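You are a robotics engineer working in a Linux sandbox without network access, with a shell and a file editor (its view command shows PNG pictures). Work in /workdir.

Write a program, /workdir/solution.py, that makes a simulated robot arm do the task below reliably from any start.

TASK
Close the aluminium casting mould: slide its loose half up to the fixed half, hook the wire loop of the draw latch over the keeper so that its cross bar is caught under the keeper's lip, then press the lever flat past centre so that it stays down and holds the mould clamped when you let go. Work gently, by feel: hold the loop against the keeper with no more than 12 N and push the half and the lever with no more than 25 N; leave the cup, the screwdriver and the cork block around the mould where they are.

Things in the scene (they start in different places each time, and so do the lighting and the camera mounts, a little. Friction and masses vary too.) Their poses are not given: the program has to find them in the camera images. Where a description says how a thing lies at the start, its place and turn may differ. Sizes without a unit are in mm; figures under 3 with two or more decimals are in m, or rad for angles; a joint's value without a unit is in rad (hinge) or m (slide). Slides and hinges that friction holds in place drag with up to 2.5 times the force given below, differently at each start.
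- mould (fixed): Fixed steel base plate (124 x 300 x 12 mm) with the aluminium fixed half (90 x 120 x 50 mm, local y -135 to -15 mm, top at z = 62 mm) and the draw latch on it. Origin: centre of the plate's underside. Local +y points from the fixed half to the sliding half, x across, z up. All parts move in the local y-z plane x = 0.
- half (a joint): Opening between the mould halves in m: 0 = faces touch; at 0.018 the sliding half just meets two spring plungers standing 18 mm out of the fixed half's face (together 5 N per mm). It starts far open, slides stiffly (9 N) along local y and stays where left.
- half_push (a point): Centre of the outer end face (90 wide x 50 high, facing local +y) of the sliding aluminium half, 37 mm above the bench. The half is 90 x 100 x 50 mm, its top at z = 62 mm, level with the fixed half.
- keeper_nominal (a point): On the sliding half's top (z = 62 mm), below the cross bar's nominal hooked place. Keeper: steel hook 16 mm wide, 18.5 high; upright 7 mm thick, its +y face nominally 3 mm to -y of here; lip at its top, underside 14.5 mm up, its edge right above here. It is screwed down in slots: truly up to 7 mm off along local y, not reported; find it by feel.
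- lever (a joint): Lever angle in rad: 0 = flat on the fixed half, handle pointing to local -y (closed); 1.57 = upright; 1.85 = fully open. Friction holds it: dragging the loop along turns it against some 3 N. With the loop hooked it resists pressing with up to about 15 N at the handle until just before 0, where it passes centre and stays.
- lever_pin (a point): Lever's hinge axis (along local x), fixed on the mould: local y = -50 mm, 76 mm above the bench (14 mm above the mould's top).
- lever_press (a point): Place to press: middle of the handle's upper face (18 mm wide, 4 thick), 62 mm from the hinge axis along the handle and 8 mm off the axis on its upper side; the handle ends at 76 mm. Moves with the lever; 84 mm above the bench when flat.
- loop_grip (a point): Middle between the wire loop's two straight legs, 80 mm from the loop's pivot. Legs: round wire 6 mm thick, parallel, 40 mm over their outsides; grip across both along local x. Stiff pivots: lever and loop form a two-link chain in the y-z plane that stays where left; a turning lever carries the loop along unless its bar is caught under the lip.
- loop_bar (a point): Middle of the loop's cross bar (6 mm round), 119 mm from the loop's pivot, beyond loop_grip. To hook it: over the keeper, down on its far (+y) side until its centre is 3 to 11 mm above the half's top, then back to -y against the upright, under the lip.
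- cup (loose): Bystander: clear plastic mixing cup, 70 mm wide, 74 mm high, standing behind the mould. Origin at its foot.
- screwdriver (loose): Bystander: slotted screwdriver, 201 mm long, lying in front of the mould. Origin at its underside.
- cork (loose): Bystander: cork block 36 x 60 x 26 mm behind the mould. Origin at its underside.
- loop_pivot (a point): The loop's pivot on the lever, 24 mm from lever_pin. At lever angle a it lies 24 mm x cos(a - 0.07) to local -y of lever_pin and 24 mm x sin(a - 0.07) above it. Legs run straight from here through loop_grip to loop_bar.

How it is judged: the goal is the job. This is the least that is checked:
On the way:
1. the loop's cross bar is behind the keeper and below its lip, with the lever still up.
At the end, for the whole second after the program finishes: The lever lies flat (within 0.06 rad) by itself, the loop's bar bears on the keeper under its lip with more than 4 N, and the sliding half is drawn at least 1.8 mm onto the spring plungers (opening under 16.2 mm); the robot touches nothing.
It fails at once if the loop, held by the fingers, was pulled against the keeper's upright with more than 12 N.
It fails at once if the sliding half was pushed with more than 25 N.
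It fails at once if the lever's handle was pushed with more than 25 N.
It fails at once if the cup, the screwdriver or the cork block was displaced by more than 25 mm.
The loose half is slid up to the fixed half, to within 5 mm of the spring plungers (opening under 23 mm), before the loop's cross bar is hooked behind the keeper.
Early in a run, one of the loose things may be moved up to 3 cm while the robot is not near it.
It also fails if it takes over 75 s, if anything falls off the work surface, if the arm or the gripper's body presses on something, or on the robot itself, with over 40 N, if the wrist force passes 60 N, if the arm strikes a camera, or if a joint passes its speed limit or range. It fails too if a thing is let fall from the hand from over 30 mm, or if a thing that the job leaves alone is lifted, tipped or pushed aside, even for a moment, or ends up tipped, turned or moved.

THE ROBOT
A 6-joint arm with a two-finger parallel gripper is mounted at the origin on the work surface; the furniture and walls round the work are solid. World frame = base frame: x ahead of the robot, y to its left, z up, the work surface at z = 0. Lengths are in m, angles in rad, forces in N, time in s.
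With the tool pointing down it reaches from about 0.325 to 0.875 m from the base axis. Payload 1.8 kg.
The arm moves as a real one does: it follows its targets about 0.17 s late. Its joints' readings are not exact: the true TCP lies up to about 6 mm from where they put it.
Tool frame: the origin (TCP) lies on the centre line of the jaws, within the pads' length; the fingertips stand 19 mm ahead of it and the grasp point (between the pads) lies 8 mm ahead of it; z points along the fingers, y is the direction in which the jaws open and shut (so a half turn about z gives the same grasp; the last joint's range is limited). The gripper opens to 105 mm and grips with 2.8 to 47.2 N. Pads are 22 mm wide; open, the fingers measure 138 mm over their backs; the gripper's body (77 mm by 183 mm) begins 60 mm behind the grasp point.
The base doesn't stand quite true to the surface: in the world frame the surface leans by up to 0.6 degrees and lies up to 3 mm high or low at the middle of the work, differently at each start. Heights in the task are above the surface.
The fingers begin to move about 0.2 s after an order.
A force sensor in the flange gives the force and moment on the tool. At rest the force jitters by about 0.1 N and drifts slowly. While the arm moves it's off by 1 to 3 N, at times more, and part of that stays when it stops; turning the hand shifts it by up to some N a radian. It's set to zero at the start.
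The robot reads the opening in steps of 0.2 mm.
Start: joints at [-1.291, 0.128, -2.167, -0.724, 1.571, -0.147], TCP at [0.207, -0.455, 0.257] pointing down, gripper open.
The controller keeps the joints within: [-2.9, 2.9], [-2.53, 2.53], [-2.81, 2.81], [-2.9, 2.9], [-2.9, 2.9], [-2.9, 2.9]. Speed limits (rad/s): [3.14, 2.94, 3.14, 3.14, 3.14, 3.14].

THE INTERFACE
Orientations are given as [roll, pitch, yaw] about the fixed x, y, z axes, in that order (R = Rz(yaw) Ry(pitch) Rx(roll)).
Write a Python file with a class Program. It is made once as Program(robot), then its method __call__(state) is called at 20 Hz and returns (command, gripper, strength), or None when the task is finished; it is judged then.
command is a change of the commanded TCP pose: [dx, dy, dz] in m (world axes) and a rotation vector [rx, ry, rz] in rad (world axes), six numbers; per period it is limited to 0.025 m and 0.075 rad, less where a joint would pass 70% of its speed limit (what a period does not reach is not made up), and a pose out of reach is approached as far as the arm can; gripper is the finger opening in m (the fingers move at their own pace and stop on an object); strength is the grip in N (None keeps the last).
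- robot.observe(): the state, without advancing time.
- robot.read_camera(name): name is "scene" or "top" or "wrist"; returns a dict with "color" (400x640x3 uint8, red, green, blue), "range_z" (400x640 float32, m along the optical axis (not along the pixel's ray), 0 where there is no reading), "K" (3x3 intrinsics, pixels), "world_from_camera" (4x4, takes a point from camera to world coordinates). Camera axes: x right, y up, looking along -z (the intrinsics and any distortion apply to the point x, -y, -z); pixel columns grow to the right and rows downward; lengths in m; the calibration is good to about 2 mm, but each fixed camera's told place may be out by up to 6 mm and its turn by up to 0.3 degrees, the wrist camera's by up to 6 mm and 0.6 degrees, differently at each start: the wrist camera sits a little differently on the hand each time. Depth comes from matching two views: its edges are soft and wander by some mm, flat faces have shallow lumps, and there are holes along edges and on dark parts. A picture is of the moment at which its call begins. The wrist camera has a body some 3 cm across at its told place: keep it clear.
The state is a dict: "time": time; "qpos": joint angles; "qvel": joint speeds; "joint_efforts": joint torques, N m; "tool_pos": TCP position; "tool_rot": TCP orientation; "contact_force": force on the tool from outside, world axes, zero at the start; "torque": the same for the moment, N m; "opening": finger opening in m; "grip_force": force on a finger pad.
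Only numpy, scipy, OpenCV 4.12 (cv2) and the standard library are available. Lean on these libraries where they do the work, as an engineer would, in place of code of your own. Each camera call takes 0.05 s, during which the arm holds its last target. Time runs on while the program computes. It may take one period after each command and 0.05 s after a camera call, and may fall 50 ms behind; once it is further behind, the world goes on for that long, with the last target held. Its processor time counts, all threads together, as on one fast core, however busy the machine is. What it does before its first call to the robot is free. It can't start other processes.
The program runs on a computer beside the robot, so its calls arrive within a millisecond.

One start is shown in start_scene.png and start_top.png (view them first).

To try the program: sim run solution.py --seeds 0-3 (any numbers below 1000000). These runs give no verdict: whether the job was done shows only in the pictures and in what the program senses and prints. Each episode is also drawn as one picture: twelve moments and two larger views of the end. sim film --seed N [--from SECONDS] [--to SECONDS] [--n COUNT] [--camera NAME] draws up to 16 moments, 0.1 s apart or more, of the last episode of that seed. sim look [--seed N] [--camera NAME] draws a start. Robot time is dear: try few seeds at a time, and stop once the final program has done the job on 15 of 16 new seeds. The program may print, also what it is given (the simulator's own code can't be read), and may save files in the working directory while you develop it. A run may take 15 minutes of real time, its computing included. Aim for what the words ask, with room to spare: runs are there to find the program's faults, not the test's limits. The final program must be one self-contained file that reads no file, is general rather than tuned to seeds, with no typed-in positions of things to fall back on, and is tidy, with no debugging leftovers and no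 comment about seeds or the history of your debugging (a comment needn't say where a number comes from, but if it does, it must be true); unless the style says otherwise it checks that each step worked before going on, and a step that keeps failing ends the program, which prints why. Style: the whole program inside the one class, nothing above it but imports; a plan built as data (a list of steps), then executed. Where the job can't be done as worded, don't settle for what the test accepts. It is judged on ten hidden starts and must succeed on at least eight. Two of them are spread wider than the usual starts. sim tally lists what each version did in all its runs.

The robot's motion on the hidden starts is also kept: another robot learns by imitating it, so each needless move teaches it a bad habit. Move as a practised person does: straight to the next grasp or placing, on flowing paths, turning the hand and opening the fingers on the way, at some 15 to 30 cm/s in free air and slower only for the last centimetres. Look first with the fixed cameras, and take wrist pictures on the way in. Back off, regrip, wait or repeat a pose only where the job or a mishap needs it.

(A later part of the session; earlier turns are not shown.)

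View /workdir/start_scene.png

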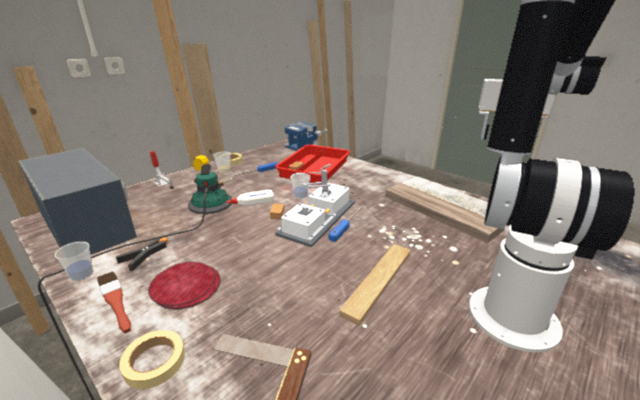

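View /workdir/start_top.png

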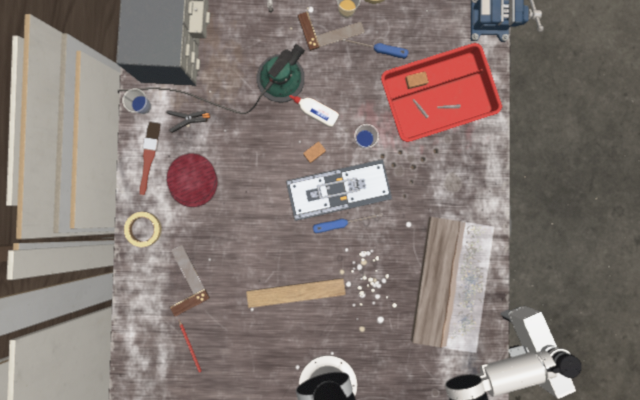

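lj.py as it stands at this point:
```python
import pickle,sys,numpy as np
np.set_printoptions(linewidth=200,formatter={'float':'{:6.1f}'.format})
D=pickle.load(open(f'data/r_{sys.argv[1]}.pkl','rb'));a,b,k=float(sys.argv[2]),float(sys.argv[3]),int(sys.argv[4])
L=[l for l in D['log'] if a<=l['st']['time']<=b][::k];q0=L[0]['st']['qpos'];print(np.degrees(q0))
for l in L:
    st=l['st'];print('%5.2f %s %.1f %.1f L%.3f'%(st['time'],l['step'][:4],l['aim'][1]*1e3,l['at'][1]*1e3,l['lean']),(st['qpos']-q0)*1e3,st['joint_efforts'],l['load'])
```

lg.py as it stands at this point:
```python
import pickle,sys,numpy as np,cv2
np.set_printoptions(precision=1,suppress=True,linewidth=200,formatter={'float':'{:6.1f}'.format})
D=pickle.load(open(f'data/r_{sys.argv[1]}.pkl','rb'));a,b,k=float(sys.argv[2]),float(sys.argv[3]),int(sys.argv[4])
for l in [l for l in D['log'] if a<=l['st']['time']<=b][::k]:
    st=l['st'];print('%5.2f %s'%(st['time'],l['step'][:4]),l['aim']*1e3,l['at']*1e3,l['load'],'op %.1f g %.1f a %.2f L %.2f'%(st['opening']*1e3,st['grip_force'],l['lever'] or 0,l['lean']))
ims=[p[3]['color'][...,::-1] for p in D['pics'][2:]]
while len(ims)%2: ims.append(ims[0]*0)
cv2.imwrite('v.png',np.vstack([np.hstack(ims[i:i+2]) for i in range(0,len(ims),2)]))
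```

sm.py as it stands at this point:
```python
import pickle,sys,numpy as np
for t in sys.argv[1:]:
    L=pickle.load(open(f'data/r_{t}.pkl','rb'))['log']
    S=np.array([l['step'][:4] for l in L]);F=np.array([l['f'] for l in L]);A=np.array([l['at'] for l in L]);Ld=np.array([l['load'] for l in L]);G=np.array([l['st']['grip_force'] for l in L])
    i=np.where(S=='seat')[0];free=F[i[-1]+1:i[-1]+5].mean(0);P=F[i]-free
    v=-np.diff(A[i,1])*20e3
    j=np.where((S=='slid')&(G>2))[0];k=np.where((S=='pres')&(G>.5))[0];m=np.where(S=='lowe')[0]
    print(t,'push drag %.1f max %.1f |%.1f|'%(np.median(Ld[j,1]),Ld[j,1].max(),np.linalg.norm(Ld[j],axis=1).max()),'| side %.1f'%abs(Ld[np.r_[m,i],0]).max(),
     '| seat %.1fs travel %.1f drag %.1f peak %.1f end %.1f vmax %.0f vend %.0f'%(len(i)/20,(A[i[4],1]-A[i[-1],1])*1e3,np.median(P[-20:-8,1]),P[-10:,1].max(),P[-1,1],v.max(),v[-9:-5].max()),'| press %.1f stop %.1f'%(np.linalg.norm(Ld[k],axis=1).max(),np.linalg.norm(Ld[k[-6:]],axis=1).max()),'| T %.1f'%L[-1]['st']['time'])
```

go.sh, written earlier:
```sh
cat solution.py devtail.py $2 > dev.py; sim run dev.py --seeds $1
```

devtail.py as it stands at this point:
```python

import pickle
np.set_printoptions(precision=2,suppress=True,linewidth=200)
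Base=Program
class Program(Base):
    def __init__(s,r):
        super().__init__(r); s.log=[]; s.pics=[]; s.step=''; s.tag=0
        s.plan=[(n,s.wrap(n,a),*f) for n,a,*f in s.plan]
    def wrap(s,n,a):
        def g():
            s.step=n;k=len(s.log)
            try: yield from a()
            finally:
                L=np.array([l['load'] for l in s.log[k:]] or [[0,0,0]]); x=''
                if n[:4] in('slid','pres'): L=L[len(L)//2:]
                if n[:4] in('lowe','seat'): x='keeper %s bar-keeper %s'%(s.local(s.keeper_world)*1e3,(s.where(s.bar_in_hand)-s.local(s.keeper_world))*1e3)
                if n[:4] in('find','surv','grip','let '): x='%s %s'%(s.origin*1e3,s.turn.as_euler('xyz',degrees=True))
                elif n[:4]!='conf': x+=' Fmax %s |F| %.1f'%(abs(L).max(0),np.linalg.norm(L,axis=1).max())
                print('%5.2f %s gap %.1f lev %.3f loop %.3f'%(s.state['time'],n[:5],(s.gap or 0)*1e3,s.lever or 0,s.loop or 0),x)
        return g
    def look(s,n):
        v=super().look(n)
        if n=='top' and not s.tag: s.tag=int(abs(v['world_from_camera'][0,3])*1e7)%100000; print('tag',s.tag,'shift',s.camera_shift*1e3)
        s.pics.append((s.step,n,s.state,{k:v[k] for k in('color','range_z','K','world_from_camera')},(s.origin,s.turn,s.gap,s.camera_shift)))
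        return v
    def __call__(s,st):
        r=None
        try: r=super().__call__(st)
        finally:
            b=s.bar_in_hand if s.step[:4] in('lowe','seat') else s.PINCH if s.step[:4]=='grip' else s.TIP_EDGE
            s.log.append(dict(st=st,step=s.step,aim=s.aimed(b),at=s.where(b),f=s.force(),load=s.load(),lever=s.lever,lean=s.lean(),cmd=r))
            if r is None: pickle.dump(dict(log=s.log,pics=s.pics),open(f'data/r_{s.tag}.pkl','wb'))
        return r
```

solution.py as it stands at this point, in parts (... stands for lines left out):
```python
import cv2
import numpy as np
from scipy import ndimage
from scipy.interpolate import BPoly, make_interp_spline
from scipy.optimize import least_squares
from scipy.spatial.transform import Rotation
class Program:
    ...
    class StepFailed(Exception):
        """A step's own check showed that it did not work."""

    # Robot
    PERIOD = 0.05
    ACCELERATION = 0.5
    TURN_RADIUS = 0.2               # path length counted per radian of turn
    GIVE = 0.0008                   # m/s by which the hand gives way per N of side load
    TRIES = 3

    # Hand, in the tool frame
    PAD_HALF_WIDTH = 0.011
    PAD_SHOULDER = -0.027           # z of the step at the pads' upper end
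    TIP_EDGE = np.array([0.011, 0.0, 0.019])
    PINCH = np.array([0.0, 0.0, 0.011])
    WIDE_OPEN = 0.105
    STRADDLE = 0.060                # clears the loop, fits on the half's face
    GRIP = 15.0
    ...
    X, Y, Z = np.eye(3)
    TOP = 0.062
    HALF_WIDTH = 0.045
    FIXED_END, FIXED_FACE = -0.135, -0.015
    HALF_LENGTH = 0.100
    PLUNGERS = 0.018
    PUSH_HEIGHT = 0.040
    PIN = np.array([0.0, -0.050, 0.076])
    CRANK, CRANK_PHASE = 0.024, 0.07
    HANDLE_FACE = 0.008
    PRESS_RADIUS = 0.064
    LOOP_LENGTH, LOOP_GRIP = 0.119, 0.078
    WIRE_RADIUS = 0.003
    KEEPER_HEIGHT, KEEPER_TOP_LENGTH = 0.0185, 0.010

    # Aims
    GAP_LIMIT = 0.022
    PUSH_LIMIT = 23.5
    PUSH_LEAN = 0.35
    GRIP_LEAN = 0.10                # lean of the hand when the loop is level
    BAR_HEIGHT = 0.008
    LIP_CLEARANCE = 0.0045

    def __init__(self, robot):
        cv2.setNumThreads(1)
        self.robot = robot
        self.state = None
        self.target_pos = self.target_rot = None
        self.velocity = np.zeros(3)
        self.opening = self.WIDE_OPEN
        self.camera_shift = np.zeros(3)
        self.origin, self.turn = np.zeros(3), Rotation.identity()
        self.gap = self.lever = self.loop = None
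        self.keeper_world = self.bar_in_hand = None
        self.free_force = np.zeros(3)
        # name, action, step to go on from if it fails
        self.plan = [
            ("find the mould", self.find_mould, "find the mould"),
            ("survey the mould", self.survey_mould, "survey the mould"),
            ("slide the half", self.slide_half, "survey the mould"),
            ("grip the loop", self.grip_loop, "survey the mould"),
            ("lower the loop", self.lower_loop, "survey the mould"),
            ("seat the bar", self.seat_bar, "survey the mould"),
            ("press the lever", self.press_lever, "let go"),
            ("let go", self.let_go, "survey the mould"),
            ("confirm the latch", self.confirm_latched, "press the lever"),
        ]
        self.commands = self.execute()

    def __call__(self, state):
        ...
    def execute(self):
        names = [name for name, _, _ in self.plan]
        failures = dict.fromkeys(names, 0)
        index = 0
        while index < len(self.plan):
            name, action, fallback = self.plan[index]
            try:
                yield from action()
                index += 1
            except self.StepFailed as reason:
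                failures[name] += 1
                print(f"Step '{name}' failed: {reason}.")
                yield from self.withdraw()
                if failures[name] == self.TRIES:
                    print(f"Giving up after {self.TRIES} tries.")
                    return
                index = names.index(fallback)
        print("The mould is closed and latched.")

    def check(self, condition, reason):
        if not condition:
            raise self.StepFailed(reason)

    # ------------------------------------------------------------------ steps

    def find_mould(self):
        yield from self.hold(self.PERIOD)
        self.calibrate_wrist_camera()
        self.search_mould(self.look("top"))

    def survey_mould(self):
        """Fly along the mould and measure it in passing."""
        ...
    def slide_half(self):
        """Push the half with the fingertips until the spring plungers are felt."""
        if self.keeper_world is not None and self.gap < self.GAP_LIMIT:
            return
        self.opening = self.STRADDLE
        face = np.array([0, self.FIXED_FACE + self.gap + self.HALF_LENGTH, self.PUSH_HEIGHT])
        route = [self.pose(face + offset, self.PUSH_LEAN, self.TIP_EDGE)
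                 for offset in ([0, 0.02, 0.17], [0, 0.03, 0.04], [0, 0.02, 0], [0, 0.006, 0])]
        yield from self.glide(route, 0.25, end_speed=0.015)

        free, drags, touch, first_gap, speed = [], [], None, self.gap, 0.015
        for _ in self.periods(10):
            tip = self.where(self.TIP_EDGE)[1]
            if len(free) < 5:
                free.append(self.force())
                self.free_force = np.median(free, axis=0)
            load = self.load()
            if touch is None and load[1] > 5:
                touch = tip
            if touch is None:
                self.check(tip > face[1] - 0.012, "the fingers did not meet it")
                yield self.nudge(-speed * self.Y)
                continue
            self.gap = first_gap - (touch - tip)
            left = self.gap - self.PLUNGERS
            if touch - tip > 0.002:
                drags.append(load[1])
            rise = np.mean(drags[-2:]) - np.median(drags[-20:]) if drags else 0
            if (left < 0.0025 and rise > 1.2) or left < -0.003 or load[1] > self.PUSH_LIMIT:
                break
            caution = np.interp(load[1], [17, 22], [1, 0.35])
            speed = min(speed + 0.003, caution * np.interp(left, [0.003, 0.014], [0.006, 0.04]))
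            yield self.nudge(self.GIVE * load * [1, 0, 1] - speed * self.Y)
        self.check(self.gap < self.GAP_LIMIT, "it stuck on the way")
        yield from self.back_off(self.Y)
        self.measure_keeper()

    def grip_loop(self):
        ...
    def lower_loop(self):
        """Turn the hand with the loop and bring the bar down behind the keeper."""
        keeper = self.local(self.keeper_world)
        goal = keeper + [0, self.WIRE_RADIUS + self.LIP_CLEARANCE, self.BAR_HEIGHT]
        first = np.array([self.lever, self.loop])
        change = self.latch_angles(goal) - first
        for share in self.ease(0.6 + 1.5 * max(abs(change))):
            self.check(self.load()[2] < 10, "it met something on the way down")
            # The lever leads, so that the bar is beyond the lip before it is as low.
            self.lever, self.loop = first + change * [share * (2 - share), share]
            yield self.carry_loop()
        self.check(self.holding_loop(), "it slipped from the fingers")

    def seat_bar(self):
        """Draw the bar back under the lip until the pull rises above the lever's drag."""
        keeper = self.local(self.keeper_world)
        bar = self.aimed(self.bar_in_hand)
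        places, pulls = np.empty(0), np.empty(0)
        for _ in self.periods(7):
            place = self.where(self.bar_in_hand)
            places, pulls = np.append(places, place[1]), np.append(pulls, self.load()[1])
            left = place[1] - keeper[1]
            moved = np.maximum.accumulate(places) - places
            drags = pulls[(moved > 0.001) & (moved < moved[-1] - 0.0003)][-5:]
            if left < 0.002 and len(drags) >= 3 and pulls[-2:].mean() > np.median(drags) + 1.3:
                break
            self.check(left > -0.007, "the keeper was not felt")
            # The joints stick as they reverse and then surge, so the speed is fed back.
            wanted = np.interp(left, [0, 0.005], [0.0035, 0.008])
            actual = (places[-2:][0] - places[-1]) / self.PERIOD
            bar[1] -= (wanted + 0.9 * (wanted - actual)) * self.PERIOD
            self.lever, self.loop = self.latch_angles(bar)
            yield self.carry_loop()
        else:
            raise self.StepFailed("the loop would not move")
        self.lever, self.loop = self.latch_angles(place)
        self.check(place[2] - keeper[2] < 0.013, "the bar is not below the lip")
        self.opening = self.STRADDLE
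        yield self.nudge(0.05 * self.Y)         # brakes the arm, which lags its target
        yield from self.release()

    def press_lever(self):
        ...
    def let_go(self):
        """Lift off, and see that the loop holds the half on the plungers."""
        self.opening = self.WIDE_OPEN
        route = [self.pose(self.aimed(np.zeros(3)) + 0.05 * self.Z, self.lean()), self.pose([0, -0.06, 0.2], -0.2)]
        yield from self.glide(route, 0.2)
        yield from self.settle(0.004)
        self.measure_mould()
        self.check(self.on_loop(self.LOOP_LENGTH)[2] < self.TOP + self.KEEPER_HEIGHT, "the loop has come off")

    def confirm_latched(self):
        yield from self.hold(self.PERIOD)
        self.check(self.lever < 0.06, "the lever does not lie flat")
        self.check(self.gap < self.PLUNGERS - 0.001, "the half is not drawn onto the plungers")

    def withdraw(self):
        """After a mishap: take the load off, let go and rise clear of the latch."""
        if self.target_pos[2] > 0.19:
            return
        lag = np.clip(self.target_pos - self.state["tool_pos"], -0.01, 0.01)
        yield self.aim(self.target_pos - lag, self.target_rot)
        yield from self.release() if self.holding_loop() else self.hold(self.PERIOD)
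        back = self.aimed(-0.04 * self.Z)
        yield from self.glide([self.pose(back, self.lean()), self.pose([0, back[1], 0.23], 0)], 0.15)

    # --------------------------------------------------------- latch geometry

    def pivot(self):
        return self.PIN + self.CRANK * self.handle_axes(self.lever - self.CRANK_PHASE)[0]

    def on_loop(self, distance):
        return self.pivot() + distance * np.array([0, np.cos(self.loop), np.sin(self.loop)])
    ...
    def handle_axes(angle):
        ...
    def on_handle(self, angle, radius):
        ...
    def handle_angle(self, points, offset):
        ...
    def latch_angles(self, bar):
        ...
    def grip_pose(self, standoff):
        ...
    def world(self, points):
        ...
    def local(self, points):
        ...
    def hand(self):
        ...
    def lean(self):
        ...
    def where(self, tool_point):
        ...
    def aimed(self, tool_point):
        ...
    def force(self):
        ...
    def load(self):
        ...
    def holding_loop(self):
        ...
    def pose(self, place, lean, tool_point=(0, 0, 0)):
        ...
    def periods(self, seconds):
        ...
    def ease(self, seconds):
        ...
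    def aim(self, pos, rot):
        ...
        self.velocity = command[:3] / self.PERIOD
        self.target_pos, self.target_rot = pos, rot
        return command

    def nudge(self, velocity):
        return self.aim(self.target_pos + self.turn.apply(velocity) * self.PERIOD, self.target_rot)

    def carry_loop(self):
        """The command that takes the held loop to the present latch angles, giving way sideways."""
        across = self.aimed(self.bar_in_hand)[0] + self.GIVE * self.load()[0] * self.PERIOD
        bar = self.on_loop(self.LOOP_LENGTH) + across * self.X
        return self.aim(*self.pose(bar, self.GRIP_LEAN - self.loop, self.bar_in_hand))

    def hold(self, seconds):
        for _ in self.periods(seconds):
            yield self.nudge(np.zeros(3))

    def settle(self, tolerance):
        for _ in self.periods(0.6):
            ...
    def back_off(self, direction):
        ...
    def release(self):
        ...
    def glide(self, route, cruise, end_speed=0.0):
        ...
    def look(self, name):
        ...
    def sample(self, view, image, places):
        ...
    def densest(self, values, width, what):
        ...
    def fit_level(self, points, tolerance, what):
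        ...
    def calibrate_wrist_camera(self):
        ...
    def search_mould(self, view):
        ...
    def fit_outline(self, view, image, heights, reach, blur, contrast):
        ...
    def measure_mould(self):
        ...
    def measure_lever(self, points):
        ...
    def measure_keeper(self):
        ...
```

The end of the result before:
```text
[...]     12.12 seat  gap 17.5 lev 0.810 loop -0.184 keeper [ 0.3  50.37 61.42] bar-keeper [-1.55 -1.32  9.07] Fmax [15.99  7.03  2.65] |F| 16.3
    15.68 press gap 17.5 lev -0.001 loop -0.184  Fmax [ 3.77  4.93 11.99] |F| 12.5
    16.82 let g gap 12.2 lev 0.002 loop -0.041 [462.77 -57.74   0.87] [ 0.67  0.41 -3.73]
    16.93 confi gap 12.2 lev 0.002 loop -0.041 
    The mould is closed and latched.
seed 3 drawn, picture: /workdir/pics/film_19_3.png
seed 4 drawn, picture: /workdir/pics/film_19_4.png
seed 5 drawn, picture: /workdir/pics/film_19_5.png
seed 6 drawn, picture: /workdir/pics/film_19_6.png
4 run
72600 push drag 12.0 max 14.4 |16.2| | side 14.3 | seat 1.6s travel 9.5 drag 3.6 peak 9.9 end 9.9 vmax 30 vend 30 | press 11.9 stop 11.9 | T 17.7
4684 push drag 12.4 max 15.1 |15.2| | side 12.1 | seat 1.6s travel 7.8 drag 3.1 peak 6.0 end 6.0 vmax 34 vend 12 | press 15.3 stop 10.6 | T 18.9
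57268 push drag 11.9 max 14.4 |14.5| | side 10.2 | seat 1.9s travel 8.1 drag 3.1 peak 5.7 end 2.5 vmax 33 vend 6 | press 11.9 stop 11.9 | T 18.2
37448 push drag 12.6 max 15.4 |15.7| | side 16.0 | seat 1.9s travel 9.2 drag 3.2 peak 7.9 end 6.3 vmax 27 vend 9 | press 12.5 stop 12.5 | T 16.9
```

```bash
cd /workdir; python3 lj.py 72600 10.8 12.6 1; python3 lg.py 72600 10.8 12.6 2; python3 lj.py 37448 10.2 12.3 1; python3 lg.py 37448 10.2 13.6 2
```

```text
[   3.7   42.2 -113.7  -66.1   72.1   90.4]
10.81 lowe 64.5 65.5 L0.357 [   0.0    0.0    0.0    0.0    0.0    0.0] [  11.3  -13.0   12.9   -4.4   -0.8    0.7] [   6.6   -0.3    1.4]
10.86 seat 63.8 65.2 L0.356 [   3.8    4.6    2.0   -0.3  -12.1    4.4] [  11.0  -14.1   13.4   -4.7   -0.7    0.7] [   6.2   -0.3    1.7]
10.91 seat 63.2 65.0 L0.356 [   6.6    8.2    3.6   -0.3  -21.1    7.3] [  10.7  -14.8   13.6   -4.7   -0.7    0.6] [   4.7   -0.7    2.2]
10.96 seat 62.6 64.9 L0.355 [   8.3   10.8    5.0   -0.2  -26.9    8.8] [   9.8  -14.8   14.8   -4.7   -0.8    0.7] [   2.9   -0.2    1.9]
11.01 seat 62.0 64.7 L0.355 [   9.0   12.4    6.3   -0.1  -29.6    9.6] [   9.4  -14.4   16.5   -4.3   -1.2    0.6] [  -0.4    1.8    1.3]
11.06 seat 61.3 64.6 L0.354 [   9.1   13.5    7.4   -0.0  -30.3    9.6] [   7.4  -14.4   18.3   -4.3   -1.6    0.4] [  -4.0    3.5    1.0]
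11.11 seat 60.6 64.5 L0.353 [   9.1   14.1    8.1    0.1  -30.9    9.7] [   4.4  -14.6   19.7   -4.3   -1.9    0.1] [  -6.8    4.1    0.6]
11.16 seat 60.0 64.4 L0.352 [   9.0   14.5    8.3    0.1  -31.3    9.6] [   1.6  -14.7   19.8   -4.8   -1.8   -0.2] [  -6.5    4.0    0.4]
11.21 seat 59.2 64.4 L0.350 [   9.1   14.7    8.3    0.0  -31.3    9.6] [  -1.2  -14.4   18.5   -5.3   -1.7   -0.5] [  -6.0    3.7    0.6]
11.26 seat 58.5 64.4 L0.348 [   9.0   14.7    8.3    0.0  -31.3    9.6] [  -4.3  -14.6   17.1   -6.0   -1.3   -1.0] [  -6.1    3.5    0.7]
11.31 seat 57.7 64.4 L0.346 [   9.1   14.7    8.3    0.1  -31.3    8.0] [  -7.8  -15.2   15.4   -6.8   -0.9   -1.0] [  -6.8    3.7    0.5]
11.36 seat 56.9 64.4 L0.343 [   9.1   14.7    8.3    0.1  -31.3    6.4] [ -11.6  -15.8   13.4   -7.6   -0.5   -0.9] [  -7.1    4.1    0.3]
11.41 seat 56.2 64.4 L0.340 [   9.0   14.7    8.2   -0.5  -31.4    4.5] [ -15.6  -16.4   11.5   -7.8    0.2   -1.0] [  -7.8    2.9    0.1]
11.46 seat 55.4 64.4 L0.337 [   8.5   14.7    8.2   -1.6  -29.7    2.8] [ -14.9  -17.2    9.4   -8.2    0.1   -1.0] [ -10.5    3.4    0.2]
11.51 seat 54.8 64.2 L0.334 [   7.1   14.7    8.0   -2.6  -26.6    0.7] [ -15.2  -18.2    7.2   -8.7   -0.1   -1.0] [ -12.5    4.7    0.0]
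11.56 seat 54.5 63.7 L0.332 [   5.3   14.7    7.9   -3.8  -24.0   -1.8] [ -15.0  -19.4    4.5   -9.0   -0.1   -1.0] [ -14.3    4.5   -0.0]
11.61 seat 54.4 63.0 L0.331 [   3.3   14.8    7.0   -5.8  -21.3   -4.4] [ -14.4  -20.7    5.3   -8.8   -0.1   -0.9] [ -12.2    4.7    0.2]
11.66 seat 54.2 62.3 L0.331 [   1.3   14.7    5.4   -8.8  -18.7   -6.6] [ -13.8  -22.4    4.8   -8.3   -0.1   -0.7] [ -10.5    4.3    0.4]
11.71 seat 54.0 61.7 L0.330 [  -0.4   14.7    4.0  -11.6  -16.8   -8.4] [ -13.4  -24.1    4.0   -7.9   -0.1   -0.8] [  -9.0    4.8    0.6]
11.76 seat 53.8 61.3 L0.328 [  -1.7   14.7    2.7  -14.2  -15.1   -9.7] [ -13.5  -25.6    3.3   -7.7    0.0   -0.8] [  -7.2    4.2   -0.0]
11.81 seat 53.4 60.9 L0.326 [  -2.7   14.7    1.5  -16.6  -13.9  -10.9] [ -13.7  -26.9    2.6   -7.2    0.0   -0.7] [  -5.9    4.3   -0.1]
11.86 seat 52.9 60.7 L0.323 [  -3.5   14.7    0.5  -18.7  -12.6  -12.0] [ -14.2  -28.0    1.9   -7.0    0.0   -0.6] [  -4.1    4.0   -0.0]
11.91 seat 52.5 60.5 L0.320 [  -4.4   14.7   -0.5  -20.6  -11.0  -13.0] [ -14.4  -28.9    1.4   -6.7    0.1   -0.7] [  -2.6    4.0    0.1]
11.96 seat 52.1 60.2 L0.317 [  -5.5   14.7   -1.5  -22.3   -9.1  -14.2] [ -14.5  -29.8    1.2   -6.6    0.1   -0.7] [  -2.0    4.5    0.0]
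12.01 seat 51.9 59.8 L0.316 [  -7.1   14.7   -2.5  -24.3   -6.4  -16.2] [ -16.6  -33.3    0.3   -6.4    0.0   -0.7] [  -0.8    4.4    0.1]
12.06 seat 52.3 58.9 L0.319 [  -9.8   14.6   -3.8  -26.6   -3.3  -18.5] [ -16.1  -36.8   -0.3   -5.9   -0.1   -0.7] [   0.9    4.7    0.4]
12.11 seat 53.2 57.5 L0.325 [ -13.1   14.6   -4.9  -28.7   -0.6  -21.1] [ -14.6  -40.2   -1.1   -5.5   -0.1   -0.6] [   3.2    4.8    0.6]
12.16 seat 54.2 55.9 L0.331 [ -16.2   14.6   -5.6  -30.1    0.9  -22.6] [ -11.9  -42.3   -1.5   -5.1   -0.2   -0.5] [   5.1    4.4   -0.5]
12.21 seat 56.7 55.3 L0.331 [ -17.5   14.6   -5.8  -30.5    1.9  -22.7] [ -12.0  -42.1   -1.4   -4.8   -0.9   -0.3] [   4.3    8.4    0.9]
12.26 seat 56.7 55.3 L0.331 [ -17.5   14.6   -5.8  -30.5    1.9  -22.7] [  -5.8  -41.7   -0.1   -4.2   -1.9    0.3] [   5.1    7.7    0.8]
12.31 seat 56.7 55.3 L0.331 [ -17.5   14.6   -5.7  -30.5    1.8  -22.6] [   1.2  -42.2    1.3   -3.4   -2.9    1.0] [   5.1    8.5    0.4]
12.36 seat 56.7 55.1 L0.331 [ -17.5   14.6   -5.8  -30.5    0.7  -19.3] [   4.2  -42.5    2.1   -2.7   -3.1    0.9] [   5.8    9.9   -1.0]
12.41 seat 56.7 55.1 L0.331 [ -17.4   14.7   -5.8  -30.4    0.4  -17.8] [   5.4  -42.6    2.6   -2.3   -3.4    0.9] [   6.0   10.7   -1.6]
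12.46 pres 4.1 0.5 L0.331 [ -17.6   14.7   -6.0  -30.3   -8.2  -15.9] [   6.4  -43.8    2.8   -1.8   -0.7    0.7] [   0.2    0.6   -0.4]
12.51 pres 4.2 0.5 L0.331 [ -17.6   14.7   -6.0  -30.3   -8.2  -14.7] [   8.4  -48.1    2.6   -0.8   -1.2    0.7] [  -0.6    1.2   -0.5]
12.56 pres 4.3 0.4 L0.331 [ -17.7   14.3   -6.0  -29.7   -8.2  -13.9] [  10.5  -53.0    2.7   -0.3   -1.4    0.7] [   0.4    0.7    0.0]
10.81 lowe [   2.9   64.5   69.8] [  -1.3   65.5   73.4] [   6.6   -0.3    1.4] op 39.4 g 15.0 a 1.62 L 0.36
10.91 seat [   3.3   63.2   69.8] [  -1.2   65.0   70.3] [   4.7   -0.7    2.2] op 39.4 g 15.0 a 1.56 L 0.36
11.01 seat [   3.4   62.0   69.8] [  -0.8   64.7   68.9] [  -0.4    1.8    1.3] op 39.4 g 15.0 a 1.51 L 0.35
11.11 seat [   3.0   60.6   69.8] [  -0.3   64.5   68.4] [  -6.8    4.1    0.6] op 39.4 g 15.0 a 1.45 L 0.35
11.21 seat [   2.5   59.2   69.8] [  -0.3   64.4   68.2] [  -6.0    3.7    0.6] op 39.4 g 15.0 a 1.38 L 0.35
11.31 seat [   2.0   57.7   69.8] [  -0.4   64.4   68.1] [  -6.8    3.7    0.5] op 39.4 g 15.0 a 1.31 L 0.35
11.41 seat [   1.4   56.2   69.8] [  -0.5   64.4   68.2] [  -7.8    2.9    0.1] op 39.4 g 15.0 a 1.24 L 0.34
11.51 seat [   0.4   54.8   69.8] [  -0.2   64.2   68.5] [ -12.5    4.7    0.0] op 39.4 g 15.1 a 1.17 L 0.33
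11.61 seat [  -0.6   54.4   69.8] [  -0.1   63.0   68.6] [ -12.2    4.7    0.2] op 39.4 g 15.0 a 1.14 L 0.33
11.71 seat [  -1.4   54.0   69.8] [  -0.4   61.7   68.7] [  -9.0    4.8    0.6] op 39.4 g 15.0 a 1.12 L 0.33
11.81 seat [  -1.9   53.4   69.8] [  -0.6   60.9   68.8] [  -5.9    4.3   -0.1] op 39.4 g 15.0 a 1.09 L 0.33
11.91 seat [  -2.2   52.5   69.8] [  -0.8   60.5   68.9] [  -2.6    4.0    0.1] op 39.4 g 15.0 a 1.04 L 0.32
12.01 seat [  -2.3   51.9   69.8] [  -1.0   59.8   68.9] [  -0.8    4.4    0.1] op 39.4 g 15.0 a 1.00 L 0.32
12.11 seat [  -2.1   53.2   69.8] [  -1.2   57.5   69.0] [   3.2    4.8    0.6] op 39.4 g 15.0 a 1.08 L 0.32
12.21 seat [  -1.9   56.7   69.8] [  -1.1   55.3   69.0] [   4.3    8.4    0.9] op 39.4 g 15.0 a 1.20 L 0.33
12.31 seat [  -1.9   56.7   69.8] [  -1.1   55.3   69.0] [   5.1    8.5    0.4] op 39.4 g 15.0 a 1.20 L 0.33
12.41 seat [  -1.9   56.7   69.8] [  -1.0   55.1   69.0] [   6.0   10.7   -1.6] op 39.4 g 15.0 a 1.20 L 0.33
12.51 pres [  -1.6    4.2   80.2] [  -0.9    0.5   75.8] [  -0.6    1.2   -0.5] op 51.3 g 0.0 a 1.20 L 0.33
[  -6.0   34.9 -138.9  -84.1   71.9   87.7]
10.22 seat 57.1 59.3 L0.347 [   0.0    0.0    0.0    0.0    0.0    0.0] [   9.1   -8.6    6.9   -3.5   -1.6    1.0] [  12.9    0.2   -1.2]
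10.28 seat 56.6 59.0 L0.345 [   3.7    4.6    0.5   -3.3   -9.4    3.7] [   8.6   -8.9    6.5   -3.3   -1.5    1.0] [  13.1    0.4   -1.4]
10.32 seat 56.0 58.8 L0.343 [   5.8    7.8    1.6   -4.1  -15.2    5.8] [   7.9   -8.6    6.8   -3.8   -1.4    0.9] [  10.5    0.2   -1.6]
10.38 seat 55.4 58.6 L0.340 [   6.4    9.9    2.5   -4.3  -17.4    6.4] [   8.1   -7.4    7.5   -4.1   -1.5    0.8] [   9.2    1.6   -1.2]
10.43 seat 54.8 58.5 L0.337 [   6.4   11.1    3.2   -4.2  -18.0    6.4] [   4.0   -6.4    8.4   -4.3   -1.7    0.7] [   7.4    1.7   -1.3]
10.47 seat 54.1 58.4 L0.334 [   6.4   11.8    3.6   -4.2  -18.1    6.5] [  -0.4   -5.5    9.2   -4.5   -1.4    0.1] [   6.0    0.9   -0.8]
10.53 seat 53.3 58.4 L0.329 [   6.3   12.4    4.0   -4.2  -18.2    6.5] [  -5.7   -5.1   10.0   -4.7   -0.7   -0.5] [   4.5    0.6   -0.3]
10.57 seat 52.6 58.4 L0.324 [   6.3   12.8    4.3   -4.1  -18.3    5.4] [ -12.7   -5.0   11.0   -4.9    0.4   -0.7] [   3.2   -0.4    0.1]
10.62 seat 51.8 58.4 L0.319 [   5.6   13.2    4.7   -4.1  -16.7    2.0] [ -15.9   -5.1   12.2   -5.0    0.8   -0.9] [   0.8   -0.2    0.0]
10.68 seat 51.2 58.2 L0.314 [   2.9   13.7    5.5   -4.0  -11.1   -2.1] [ -15.9   -5.7   13.6   -5.2    0.3   -0.9] [  -2.2    2.2   -0.8]
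10.72 seat 51.2 57.4 L0.314 [  -1.3   14.1    6.0   -3.9   -5.9   -6.1] [ -15.7   -6.6   14.9   -5.9    0.2   -0.8] [  -4.2    2.6   -1.3]
10.78 seat 51.7 56.0 L0.318 [  -6.2   14.6    6.4   -3.9   -1.3  -10.1] [ -13.1   -7.1   15.1   -6.4    0.2   -0.7] [  -4.9    2.2   -1.7]
10.82 seat 52.1 54.7 L0.321 [ -10.6   14.9    6.5   -3.9    2.5  -13.4] [ -10.7   -7.3   14.7   -7.0    0.1   -0.6] [  -3.7    2.3   -1.4]
10.88 seat 52.3 53.9 L0.322 [ -13.3   15.1    6.5   -4.2    4.4  -15.1] [ -10.3   -7.5   14.6   -7.0    0.2   -0.6] [  -3.6    1.8   -1.4]
10.93 seat 52.0 53.5 L0.320 [ -14.3   15.1    6.4   -5.0    4.6  -15.4] [ -10.5   -7.7   14.7   -7.0    0.0   -0.7] [  -5.5    1.8   -1.3]
10.97 seat 51.4 53.5 L0.316 [ -14.3   15.1    6.4   -5.0    4.6  -15.4] [  -9.5   -8.0   14.3   -7.0   -0.3   -0.4] [  -5.5    1.5   -1.4]
11.03 seat 50.9 53.4 L0.311 [ -14.3   15.1    6.4   -5.0    4.6  -15.4] [ -10.5   -8.2   13.4   -7.4   -0.4   -0.4] [  -5.5    1.8   -1.2]
11.07 seat 50.3 53.5 L0.305 [ -14.3   15.1    6.4   -5.0    4.6  -15.4] [ -14.9   -8.1   12.2   -7.8   -0.1   -0.5] [  -5.7    1.7   -1.6]
11.12 seat 49.7 53.4 L0.300 [ -14.9   15.1    6.3   -6.0    5.6  -16.0] [ -15.5   -8.1   10.7   -7.6    0.3   -0.8] [  -8.3    2.0   -1.2]
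11.18 seat 49.4 53.1 L0.296 [ -16.9   15.1    6.2   -6.7    8.9  -18.2] [ -14.8   -8.0    9.0   -8.1    0.3   -0.8] [  -9.8    2.1   -1.2]
11.22 seat 49.3 52.7 L0.295 [ -19.7   15.2    6.1   -7.6   13.0  -20.9] [ -14.0   -8.1    7.2   -8.4    0.4   -0.9] [ -11.9    2.5   -1.3]
11.28 seat 49.3 52.1 L0.295 [ -22.9   15.2    6.0   -8.5   17.3  -23.8] [ -12.9   -8.3    5.1   -8.9    0.3   -0.9] [ -14.3    2.4   -1.2]
11.32 seat 49.4 51.5 L0.296 [ -25.7   15.2    5.9   -9.4   21.1  -26.2] [ -11.9   -8.8    2.9   -9.4    0.3   -0.9] [ -16.0    2.8   -1.1]
11.38 seat 49.4 51.1 L0.296 [ -27.9   15.2    5.2  -10.8   23.8  -28.3] [ -11.4   -9.3    3.4   -9.2    0.3   -0.9] [ -14.3    2.3   -1.7]
11.43 seat 49.3 50.8 L0.295 [ -29.2   15.1    4.0  -13.4   25.3  -29.6] [ -11.5   -9.8    2.6   -8.7    0.2   -0.8] [ -12.8    2.4   -1.7]
11.47 seat 49.0 50.7 L0.291 [ -29.8   15.2    2.8  -15.8   26.2  -30.4] [ -12.4  -10.5    1.7   -8.5    0.3   -0.7] [ -10.6    2.5   -1.8]
11.53 seat 48.6 50.7 L0.286 [ -30.0   15.1    1.7  -18.2   26.8  -31.2] [ -13.3  -11.0    0.9   -8.0    0.3   -0.8] [  -8.3    2.3   -2.1]
11.57 seat 48.2 50.8 L0.282 [ -30.6   15.1    0.6  -20.6   28.1  -32.2] [ -14.1  -11.5    0.1   -7.7    0.3   -0.7] [  -6.3    1.9   -2.2]
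11.62 seat 47.9 50.7 L0.276 [ -31.7   15.1   -0.6  -22.9   30.5  -34.1] [ -14.6  -11.7   -0.4   -7.5    0.3   -0.7] [  -5.1    2.8   -2.2]
11.68 seat 47.7 50.6 L0.273 [ -33.6   15.1   -1.6  -25.2   33.9  -36.3] [ -14.7  -12.0   -1.0   -7.3    0.1   -0.6] [  -3.8    2.4   -2.0]
11.72 seat 47.6 50.3 L0.271 [ -35.9   15.1   -2.5  -27.3   37.9  -38.9] [ -14.4  -12.3   -1.5   -7.0    0.1   -0.5] [  -2.6    3.0   -1.7]
11.78 seat 47.5 50.0 L0.271 [ -38.5   15.1   -3.4  -29.2   42.1  -41.6] [ -14.2  -13.2   -2.3   -6.9    0.2   -0.5] [  -1.7    2.9   -1.6]
11.82 seat 47.6 49.6 L0.272 [ -41.3   15.1   -4.5  -31.3   46.1  -44.1] [ -13.8  -14.7   -3.0   -6.5   -0.2   -0.5] [   0.6    3.3   -2.0]
11.88 seat 50.1 49.3 L0.272 [ -43.7   15.0   -5.5  -33.3   50.0  -46.0] [ -13.9  -16.3   -4.1   -6.0   -0.6   -0.4] [   3.6    5.7   -2.6]
11.93 seat 50.1 49.2 L0.272 [ -45.1   15.0   -6.1  -34.7   53.0  -47.1] [ -13.5  -16.7   -4.3   -5.7   -0.9   -0.4] [   4.7    7.0   -2.5]
11.97 seat 50.1 49.2 L0.272 [ -45.4   15.0   -6.2  -34.9   53.6  -47.1] [ -10.6  -18.3   -4.5   -5.5   -0.8   -0.2] [   4.4    7.0   -2.4]
12.03 seat 50.1 49.2 L0.272 [ -45.4   15.0   -6.2  -34.9   53.5  -47.2] [  -8.0  -19.2   -4.4   -5.2   -0.7    0.2] [   4.6    6.8   -2.7]
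12.07 seat 50.1 49.2 L0.272 [ -45.4   15.1   -6.2  -34.9   53.7  -47.2] [  -6.9  -19.8   -4.3   -4.8   -0.6    0.6] [   4.4    5.5   -2.4]
12.12 pres -2.9 -4.0 L0.272 [ -45.5   15.0   -6.4  -34.9   52.9  -46.8] [  -6.6  -21.0   -5.0   -4.5   -0.6    0.8] [   0.1   -0.7   -1.4]
12.18 pres -2.7 -4.0 L0.272 [ -45.5   15.0   -6.9  -34.8   52.9  -45.5] [  -6.2  -24.6   -3.8   -4.1   -0.7    0.7] [   0.3   -1.1   -1.6]
12.22 pres -2.8 -4.0 L0.272 [ -45.5   15.1   -8.2  -34.8   53.0  -44.7] [  -5.5  -36.8   -2.9   -2.6   -0.8    0.7] [   0.0   -0.7   -1.8]
12.28 pres -3.2 -3.9 L0.272 [ -45.5   14.6   -9.1  -34.7   53.0  -44.1] [  -4.8  -53.8   -2.6   -0.0   -0.8    0.7] [   0.1   -0.8   -1.9]
10.22 seat [   0.6   57.1   69.4] [  -2.0   59.3   72.7] [  12.9    0.2   -1.2] op 39.4 g 15.0 a 1.29 L 0.35
10.32 seat [   1.5   56.0   69.4] [  -1.9   58.8   70.7] [  10.5    0.2   -1.6] op 39.4 g 15.0 a 1.23 L 0.34
10.43 seat [   2.2   54.8   69.4] [  -1.7   58.5   69.7] [   7.4    1.7   -1.3] op 39.4 g 15.0 a 1.17 L 0.34
10.53 seat [   2.6   53.3   69.4] [  -1.6   58.4   69.3] [   4.5    0.6   -0.3] op 39.4 g 15.0 a 1.09 L 0.33
10.62 seat [   2.7   51.8   69.4] [  -1.5   58.4   69.0] [   0.8   -0.2    0.0] op 39.4 g 15.0 a 1.00 L 0.32
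10.72 seat [   2.5   51.2   69.4] [  -1.1   57.4   68.6] [  -4.2    2.6   -1.3] op 39.4 g 15.0 a 0.96 L 0.31
10.82 seat [   2.1   52.1   69.4] [  -1.0   54.7   68.1] [  -3.7    2.3   -1.4] op 39.4 g 15.0 a 1.02 L 0.32
10.93 seat [   1.8   52.0   69.4] [  -0.8   53.5   68.2] [  -5.5    1.8   -1.3] op 39.4 g 15.0 a 1.01 L 0.32
11.03 seat [   1.3   50.9   69.4] [  -0.8   53.4   68.2] [  -5.5    1.8   -1.2] op 39.4 g 15.0 a 0.94 L 0.31
11.12 seat [   0.8   49.7   69.4] [  -0.7   53.4   68.4] [  -8.3    2.0   -1.2] op 39.4 g 15.0 a 0.86 L 0.30
11.22 seat [  -0.1   49.3   69.4] [  -0.5   52.7   68.5] [ -11.9    2.5   -1.3] op 39.4 g 15.0 a 0.83 L 0.29
11.32 seat [  -1.3   49.4   69.4] [  -0.2   51.5   68.6] [ -16.0    2.8   -1.1] op 39.4 g 15.1 a 0.83 L 0.30
11.43 seat [  -2.4   49.3   69.4] [  -0.3   50.8   68.9] [ -12.8    2.4   -1.7] op 39.4 g 15.0 a 0.83 L 0.29
11.53 seat [  -3.1   48.6   69.4] [  -0.5   50.7   69.4] [  -8.3    2.3   -2.1] op 39.4 g 15.0 a 0.77 L 0.29
11.62 seat [  -3.6   47.9   69.4] [  -0.8   50.7   69.7] [  -5.1    2.8   -2.2] op 39.4 g 15.0 a 0.71 L 0.28
11.72 seat [  -3.8   47.6   69.4] [  -0.9   50.3   70.0] [  -2.6    3.0   -1.7] op 39.4 g 15.0 a 0.68 L 0.27
11.82 seat [  -3.9   47.6   69.4] [  -1.1   49.6   70.3] [   0.6    3.3   -2.0] op 39.4 g 14.9 a 0.68 L 0.27
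11.93 seat [  -3.9   50.1   69.4] [  -1.2   49.2   70.5] [   4.7    7.0   -2.5] op 39.4 g 14.9 a 0.81 L 0.27
12.03 seat [  -3.9   50.1   69.4] [  -1.1   49.2   70.5] [   4.6    6.8   -2.7] op 39.4 g 14.9 a 0.81 L 0.27
12.12 pres [  -3.5   -2.9   74.2] [  -0.8   -4.0   74.1] [   0.1   -0.7   -1.4] op 43.6 g 0.0 a 0.81 L 0.27
12.22 pres [  -3.1   -2.8   80.4] [  -1.8   -4.0   73.7] [   0.0   -0.7   -1.8] op 56.9 g 0.0 a 0.81 L 0.27
12.32 pres [  -2.5   -4.3   91.6] [  -2.7   -3.9   74.1] [   0.5   -1.2   -2.2] op 59.7 g 0.0 a 0.81 L 0.27
12.43 pres [  -1.7   -9.8  106.8] [  -4.0   -3.7   78.8] [  -0.2   -0.7   -2.5] op 59.9 g 0.0 a 0.81 L 0.27
12.53 pres [  -1.0  -20.0  121.2] [  -4.7   -4.4   89.5] [   0.5   -0.0   -2.6] op 59.9 g 0.0 a 0.81 L 0.27
12.62 pres [  -0.5  -32.6  131.1] [  -5.9   -9.2  102.8] [   0.4   -0.9   -2.6] op 60.1 g 0.0 a 0.81 L 0.27
12.72 pres [  -0.2  -45.3  136.6] [  -4.6  -18.4  117.5] [  -1.3   -0.8   -1.7] op 60.1 g 0.0 a 0.81 L 0.27
12.82 pres [  -0.1  -57.0  138.6] [  -3.3  -30.2  128.7] [  -0.7    0.0   -1.7] op 55.9 g 0.0 a 0.81 L 0.27
12.93 pres [  -0.0  -66.7  138.1] [  -1.9  -43.4  135.4] [  -0.5   -0.9   -1.5] op 39.4 g 0.0 a 0.81 L 0.27
13.03 pres [  -0.0  -74.1  136.2] [  -1.3  -55.8  137.9] [   0.3   -1.4   -3.0] op 20.5 g 0.0 a 0.81 L 0.27
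13.12 pres [  -0.0  -79.0  133.8] [  -1.7  -65.7  138.5] [   0.4   -0.5   -2.0] op 3.8 g 0.0 a 0.81 L 0.27
13.22 pres [   0.0  -82.1  131.9] [  -0.7  -73.5  138.4] [   0.0    0.0    0.0] op 0.4 g 0.0 a 1.09 L 0.26
13.32 pres [  -0.0  -86.0  129.5] [  -0.6  -78.3  135.2] [   0.0    0.1   -0.2] op 0.4 g 0.0 a 1.00 L 0.23
13.43 pres [  -0.0  -89.6  126.8] [  -0.7  -81.8  131.8] [  -0.4    0.7   -0.1] op 0.4 g 0.0 a 0.93 L 0.21
13.53 pres [  -0.2  -93.0  123.9] [  -0.3  -85.4  129.8] [  -2.4    4.7    1.3] op 0.4 g 1.8 a 0.86 L 0.18
```

```bash
cd /workdir; python3 - <<'E'
s=open('solution.py').read()
def rep(a,b):
    global s
    assert s.count(a)==1,a
    s=s.replace(a,b)
a=s.index("            # The joints stick as they reverse"); b=s.index("        else:\n            raise self.StepFailed(\"the loop would not move\")")
s=s[:a]+'''            # The joints stick as they reverse and then surge up to their target, so
            # close to the keeper the target only creeps until the arm has caught up.
            feeling = np.interp(place[1] - bar[1], [0.002, 0.004], [0.004, 0.002])
            bar[1] -= np.interp(bar[1] - keeper[1], [0, 0.002], [feeling, 0.018]) * self.PERIOD
            self.lever, self.loop = self.latch_angles(np.array([0, place[1], bar[2]]))
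            yield self.carry_loop(bar)
'''+s[b:]
rep("            yield self.carry_loop()\n","            yield self.carry_loop(self.on_loop(self.LOOP_LENGTH))\n")
a=s.index("    def carry_loop(self):"); b=s.index("    def hold(self")
s=s[:a]+'''    def carry_loop(self, bar):
        """The command that takes the held loop's bar to a place, giving way sideways."""
        across = self.aimed(self.bar_in_hand)[0] + self.GIVE * self.load()[0] * self.PERIOD
        return self.aim(*self.pose([across, *bar[1:]], self.GRIP_LEAN - self.loop, self.bar_in_hand))

'''+s[b:]
rep("self.nudge(0.05 * self.Y)  ","self.nudge(0.02 * self.Y)  ")
rep("self.periods(7)","self.periods(10)")
rep("GIVE = 0.0008 ","GIVE = 0.001  ")
open('solution.py','w').write(s)
E
cat > go2.sh <<'E'
sh go.sh $1 $2 > o.txt; grep -E "^seed .*: |peaks|tag|grip |seat |let g|fail|Giving|closed|Error|Trace" o.txt; python3 sm.py $(grep -o 'tag [0-9]*' o.txt | cut -c5-)
E
sh go2.sh 3; sh go2.sh 6-9
```

```text
seed 3: ran (19.86 s, 0.16 s of it while the program computed)
  peaks (forces smoothed over 0.04 s; joint_speed as a share of its limit): {'wrist_N': 17.11, 'joint_speed': 0.26}
    tag 72600 shift [0.44 0.04 2.46]
     9.26 grip  gap 18.0 lev 1.581 loop 0.395 [601.74  23.31  -5.92] [ 0.63 -0.52  3.22]
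    13.26 seat  gap 18.0 lev 1.205 loop -0.243 keeper [ 0.34 56.88 61.78] bar-keeper [-0.21 -1.98  7.63] Fmax [13.92  8.98  2.91] |F| 14.5
    18.46 let g gap 7.2 lev 0.003 loop -0.047 [601.75  24.15  -5.44] [ 0.66 -0.62  3.34]
    The mould is closed and latched.
seed 3 drawn, picture: /workdir/pics/film_20_3.png
72600 push drag 12.0 max 14.7 |15.7| | side 13.9 | seat 2.4s travel 8.9 drag 4.1 peak 8.8 end 7.6 vmax 25 vend 5 | press 14.1 stop 12.1 | T 18.6
seed 6: ran (18.32 s, 0.12 s of it while the program computed)
  peaks (forces smoothed over 0.04 s; joint_speed as a share of its limit): {'wrist_N': 15.27, 'joint_speed': 0.3}
    tag 37448 shift [ 0.79 -1.43  4.59]
     8.68 grip  gap 17.5 lev 1.625 loop 0.374 [462.86 -58.46   0.27] [ 0.62  0.49 -3.89]
    12.22 seat  gap 17.5 lev 0.807 loop -0.188 keeper [ 0.29 50.43 61.41] bar-keeper [-1.5  -1.68  8.42] Fmax [13.52  8.45  6.55] |F| 13.6
    16.93 let g gap 12.4 lev 0.002 loop -0.033 [462.76 -57.78   0.81] [ 0.61  0.45 -3.75]
    The mould is closed and latched.
seed 7: ran (19.67 s, 0.17 s of it while the program computed)
  peaks (forces smoothed over 0.04 s; joint_speed as a share of its limit): {'wrist_N': 14.6, 'joint_speed': 0.31}
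    tag 42085 shift [0.58 2.2  1.92]
     9.82 grip  gap 17.2 lev 1.559 loop 0.552 [479.22 116.22  -0.78] [ 1.13  0.16 -8.71]
    12.97 seat  gap 17.2 lev 1.312 loop -0.262 keeper [-0.08 57.95 60.47] bar-keeper [-0.44 -1.12  7.54] Fmax [7.89 9.92 1.84] |F| 10.3
    18.27 let g gap 4.8 lev 0.001 loop -0.047 [478.36 116.96  -0.18] [ 1.13  0.18 -8.55]
    The mould is closed and latched.
seed 8: ran (19.36 s, 0.16 s of it while the program computed)
  peaks (forces smoothed over 0.04 s; joint_speed as a share of its limit): {'wrist_N': 16.24, 'joint_speed': 0.28}
    tag 7510 shift [2.31 2.7  1.5 ]
     9.41 grip  gap 17.7 lev 1.556 loop 0.489 [503.61 127.48  -3.36] [ 0.47  0.91 10.24]
    12.76 seat  gap 17.7 lev 1.148 loop -0.234 keeper [ 0.94 56.04 61.55] bar-keeper [-0.23 -2.01  8.01] Fmax [11.39  9.73  7.89] |F| 12.6
    17.96 let g gap 8.0 lev 0.002 loop -0.041 [503.61 128.39  -3.01] [ 0.42  0.77 10.27]
    The mould is closed and latched.
seed 9: ran (20.27 s, 0.17 s of it while the program computed)
  peaks (forces smoothed over 0.04 s; joint_speed as a share of its limit): {'wrist_N': 17.49, 'joint_speed': 0.31}
    tag 20896 shift [ 0.74 -1.89  2.09]
     9.38 grip  gap 17.5 lev 1.466 loop 0.597 [554.69  32.45  -3.92] [-0.13  0.66  9.97]
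    13.53 seat  gap 17.5 lev 1.264 loop -0.238 keeper [ 0.66 59.12 62.47] bar-keeper [-1.43 -2.7   7.63] Fmax [7.16 8.68 7.52] |F| 11.3
    18.88 let g gap 6.3 lev -0.001 loop -0.040 [554.02  33.43  -4.09] [-0.11  0.7  10.07]
    The mould is closed and latched.
seed 6 drawn, picture: /workdir/pics/film_24_6.png
seed 7 drawn, picture: /workdir/pics/film_24_7.png
seed 8 drawn, picture: /workdir/pics/film_24_8.png
seed 9 drawn, picture: /workdir/pics/film_24_9.png
37448 push drag 12.6 max 15.4 |15.7| | side 13.5 | seat 2.0s travel 9.0 drag 4.1 peak 9.3 end 6.8 vmax 18 vend 5 | press 12.8 stop 12.8 | T 17.0
42085 push drag 12.3 max 14.7 |14.7| | side 14.7 | seat 1.3s travel 7.3 drag 3.3 peak 7.9 end 6.2 vmax 20 vend 17 | press 14.1 stop 12.5 | T 18.4
7510 push drag 12.0 max 14.4 |16.3| | side 12.9 | seat 1.6s travel 8.8 drag 3.7 peak 8.1 end 6.2 vmax 24 vend 9 | press 10.7 stop 10.7 | T 18.1
20896 push drag 12.3 max 15.5 |17.7| | side 7.2 | seat 2.3s travel 9.7 drag 3.4 peak 8.4 end 6.8 vmax 21 vend 12 | press 13.2 stop 13.2 | T 19.0
```

```bash
cd /workdir; python3 - <<'E'
s=open('solution.py').read()
def rep(a,b):
    global s
    assert s.count(a)==1,a
    s=s.replace(a,b)
rep('''            if left < 0.002 and len(drags) >= 3 and pulls[-2:].mean() > np.median(drags) + 1.3:
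                break
''','''            if len(drags) >= 3 and pulls[-1] - np.median(drags) > np.interp(left, [0, 0.002], [1.5, 3]):
                break
            self.check(pulls[-1] < self.PULL_LIMIT, "the loop is jammed")
''')
rep('''        self.check(place[2] - keeper[2] < 0.013, "the bar is not below the lip")''','''        self.check(left < 0.003 and place[2] - keeper[2] < 0.013, "the bar stopped, but not under the lip")''')
rep("    PUSH_LIMIT = 23.5\n","    PUSH_LIMIT, PULL_LIMIT = 23.5, 11.5\n")
rep('''            ("let go", self.let_go, "survey the mould"),
            ("confirm the latch", self.confirm_latched,''','''            ("let go", self.let_go, "let go"),
            ("confirm the hook", self.confirm_hooked, "grip the loop"),
            ("confirm the clamp", self.confirm_clamped,''')
rep("yield from action()\n","yield from action() or ()       # steps that only look give no commands\n")
rep('''    def find_mould(self):
        yield from self.hold(self.PERIOD)
''','''    def find_mould(self):
''')
rep('''"""Lift off, and see that the loop holds the half on the plungers."""''','''"""Lift off to where the whole latch is in sight."""''')
rep('''        self.check(self.on_loop(self.LOOP_LENGTH)[2] <''','''
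    def confirm_hooked(self):
        self.check(self.on_loop(self.LOOP_LENGTH)[2] <''')
rep('''    def confirm_latched(self):
        yield from self.hold(self.PERIOD)
''','''    def confirm_clamped(self):
''')
rep("self.gap < self.PLUNGERS - 0.001,","self.gap < self.PLUNGERS - 0.0018,")
a=s.index("        if self.target_pos[2] > 0.19:"); b=s.index("    # --------------------------------------------------------- latch geometry")
s=s[:a]+'''        lag = np.clip(self.target_pos - self.state["tool_pos"], -0.01, 0.01)
        yield self.aim(self.target_pos - lag, self.target_rot)
        yield from self.release() if self.holding_loop() else self.hold(self.PERIOD)
        if self.target_pos[2] < 0.18:
            back = self.aimed(-0.04 * self.Z)
            yield from self.glide([self.pose(back, self.lean()), self.pose([0, back[1], 0.22], 0)], 0.15)

'''+s[b:]
open('solution.py','w').write(s)
s=open('devtail.py').read().replace("yield from a()","yield from a() or ()");open('devtail.py','w').write(s)
E
cat > f1.py <<'E'

P1=Program
class Program(P1):
    once=True
    def seat_bar(s):
        if s.once:
            s.once=False; yield from s.hold(.3); yield from s.release()
        else: yield from super().seat_bar()
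E
cat > f2.py <<'E'

P1=Program
class Program(P1):
    g=0; p=0
    def grip_loop(s):
        s.g+=1; yield from super().grip_loop()
    def grip_pose(s,d): return super().grip_pose(max(d,.02) if s.g==1 else d)
    def press_lever(s):
        s.p+=1
        for c in super().press_lever():
            yield c
            if s.p==1 and s.lever<.7: return
E
sh go.sh 10 f1.py; sh go.sh 11 f2.py
```

```text
seed 10: stopped at 16.90 s: the arm or the gripper's body pressed on something with over 40 N (gripper body/arm wrist3 on loop_c2) (16.9 s, 0.17 s of it while the program computed)
  peaks (forces smoothed over 0.04 s; joint_speed as a share of its limit): {'wrist_N': 26.11, 'joint_speed': 0.33}
  printed:
    tag 93555 shift [ 3.95  4.07 -2.73]
     0.05 find  gap 42.6 lev 0.000 loop 0.000 [602.42 -39.68   1.26] [  0.     0.   -12.67]
     2.77 surve gap 42.0 lev 1.442 loop 0.690 [600.38 -43.26  -2.62] [  0.4    0.39 -11.74]
     6.58 slide gap 16.5 lev 1.442 loop 0.690  Fmax [ 6.42 14.71  8.18] |F| 14.9
     9.28 grip  gap 17.7 lev 1.424 loop 0.677 [599.83 -44.59  -2.51] [  0.42   0.3  -11.62]
    11.28 lower gap 17.7 lev 1.701 loop -0.258 keeper [ 0.5  59.   61.54] bar-keeper [-1.42  7.2   9.98] Fmax [13.68  2.71  2.81] |F| 13.8
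    11.82 seat  gap 17.7 lev 1.701 loop -0.258 keeper [ 0.5  59.   61.54] bar-keeper [-0.74  6.81  8.  ] Fmax [6.5  2.06 1.2 ] |F| 6.8
    16.62 press gap 17.7 lev -0.006 loop -0.258  Fmax [4.71 1.49 9.37] |F| 10.6
    16.88 let g gap 17.7 lev -0.006 loop -0.258 [599.83 -44.59  -2.51] [  0.42   0.3  -11.62]
seed 10 drawn, picture: /workdir/pics/film_25_10.png
1 run
seed 11: ran (26.21 s, 0.16 s of it while the program computed)
  peaks (forces smoothed over 0.04 s; joint_speed as a share of its limit): {'wrist_N': 14.46, 'joint_speed': 0.33}
  printed:
    tag 21485 shift [ 5.17 -0.92 -1.37]
     0.05 find  gap 52.7 lev 0.000 loop 0.000 [471.41  59.29  -6.02] [  0.     0.   -16.32]
     2.76 surve gap 51.9 lev 1.584 loop 0.415 [475.68  61.72  -5.25] [  0.2    0.57 -16.4 ]
     6.96 slide gap 15.9 lev 1.584 loop 0.415  Fmax [ 3.06 14.93  3.18] |F| 15.0
    10.06 grip  gap 18.0 lev 1.625 loop 0.404 [474.32  58.8   -5.24] [  0.28   0.6  -15.77]
    Step 'grip the loop' failed: its legs are not between the fingers.
    11.96 surve gap 16.7 lev 1.587 loop 0.413 [474.21  62.13  -5.13] [  0.23   0.59 -15.59]
    11.96 slide gap 16.7 lev 1.587 loop 0.413  Fmax [0 0 0] |F| 0.0
    13.81 grip  gap 18.0 lev 1.619 loop 0.407 [473.99  59.37  -5.21] [  0.25   0.56 -15.64]
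    15.41 lower gap 18.0 lev 1.531 loop -0.262 keeper [ 1.71 54.8  60.98] bar-keeper [-1.01  7.16 10.45] Fmax [10.74  6.22  2.19] |F| 11.5
    16.81 seat  gap 18.0 lev 1.104 loop -0.233 keeper [ 1.71 54.8  60.98] bar-keeper [-1.   -1.65  8.43] Fmax [ 6.84 11.37  1.81] |F| 11.5
    18.96 press gap 18.0 lev 0.682 loop -0.233  Fmax [4.99 6.93 7.62] |F| 9.5
    20.01 let g gap 12.9 lev 0.964 loop -0.215 [474.86  60.63  -4.79] [  0.25   0.53 -15.92]
    20.01 confi gap 12.9 lev 0.964 loop -0.215 
    20.01 confi gap 12.9 lev 0.964 loop -0.215 
    Step 'confirm the clamp' failed: the lever does not lie flat.
    23.76 press gap 12.9 lev -0.013 loop -0.215  Fmax [ 6.06  3.02 11.47] |F| 12.7
    24.86 let g gap 8.0 lev -0.000 loop -0.035 [474.26  60.63  -4.8 ] [  0.24   0.54 -15.61]
    24.86 confi gap 8.0 lev -0.000 loop -0.035 
    24.86 confi gap 8.0 lev -0.000 loop -0.035 
    The mould is closed and latched.
seed 11 drawn, picture: /workdir/pics/film_26_11.png
1 run
```

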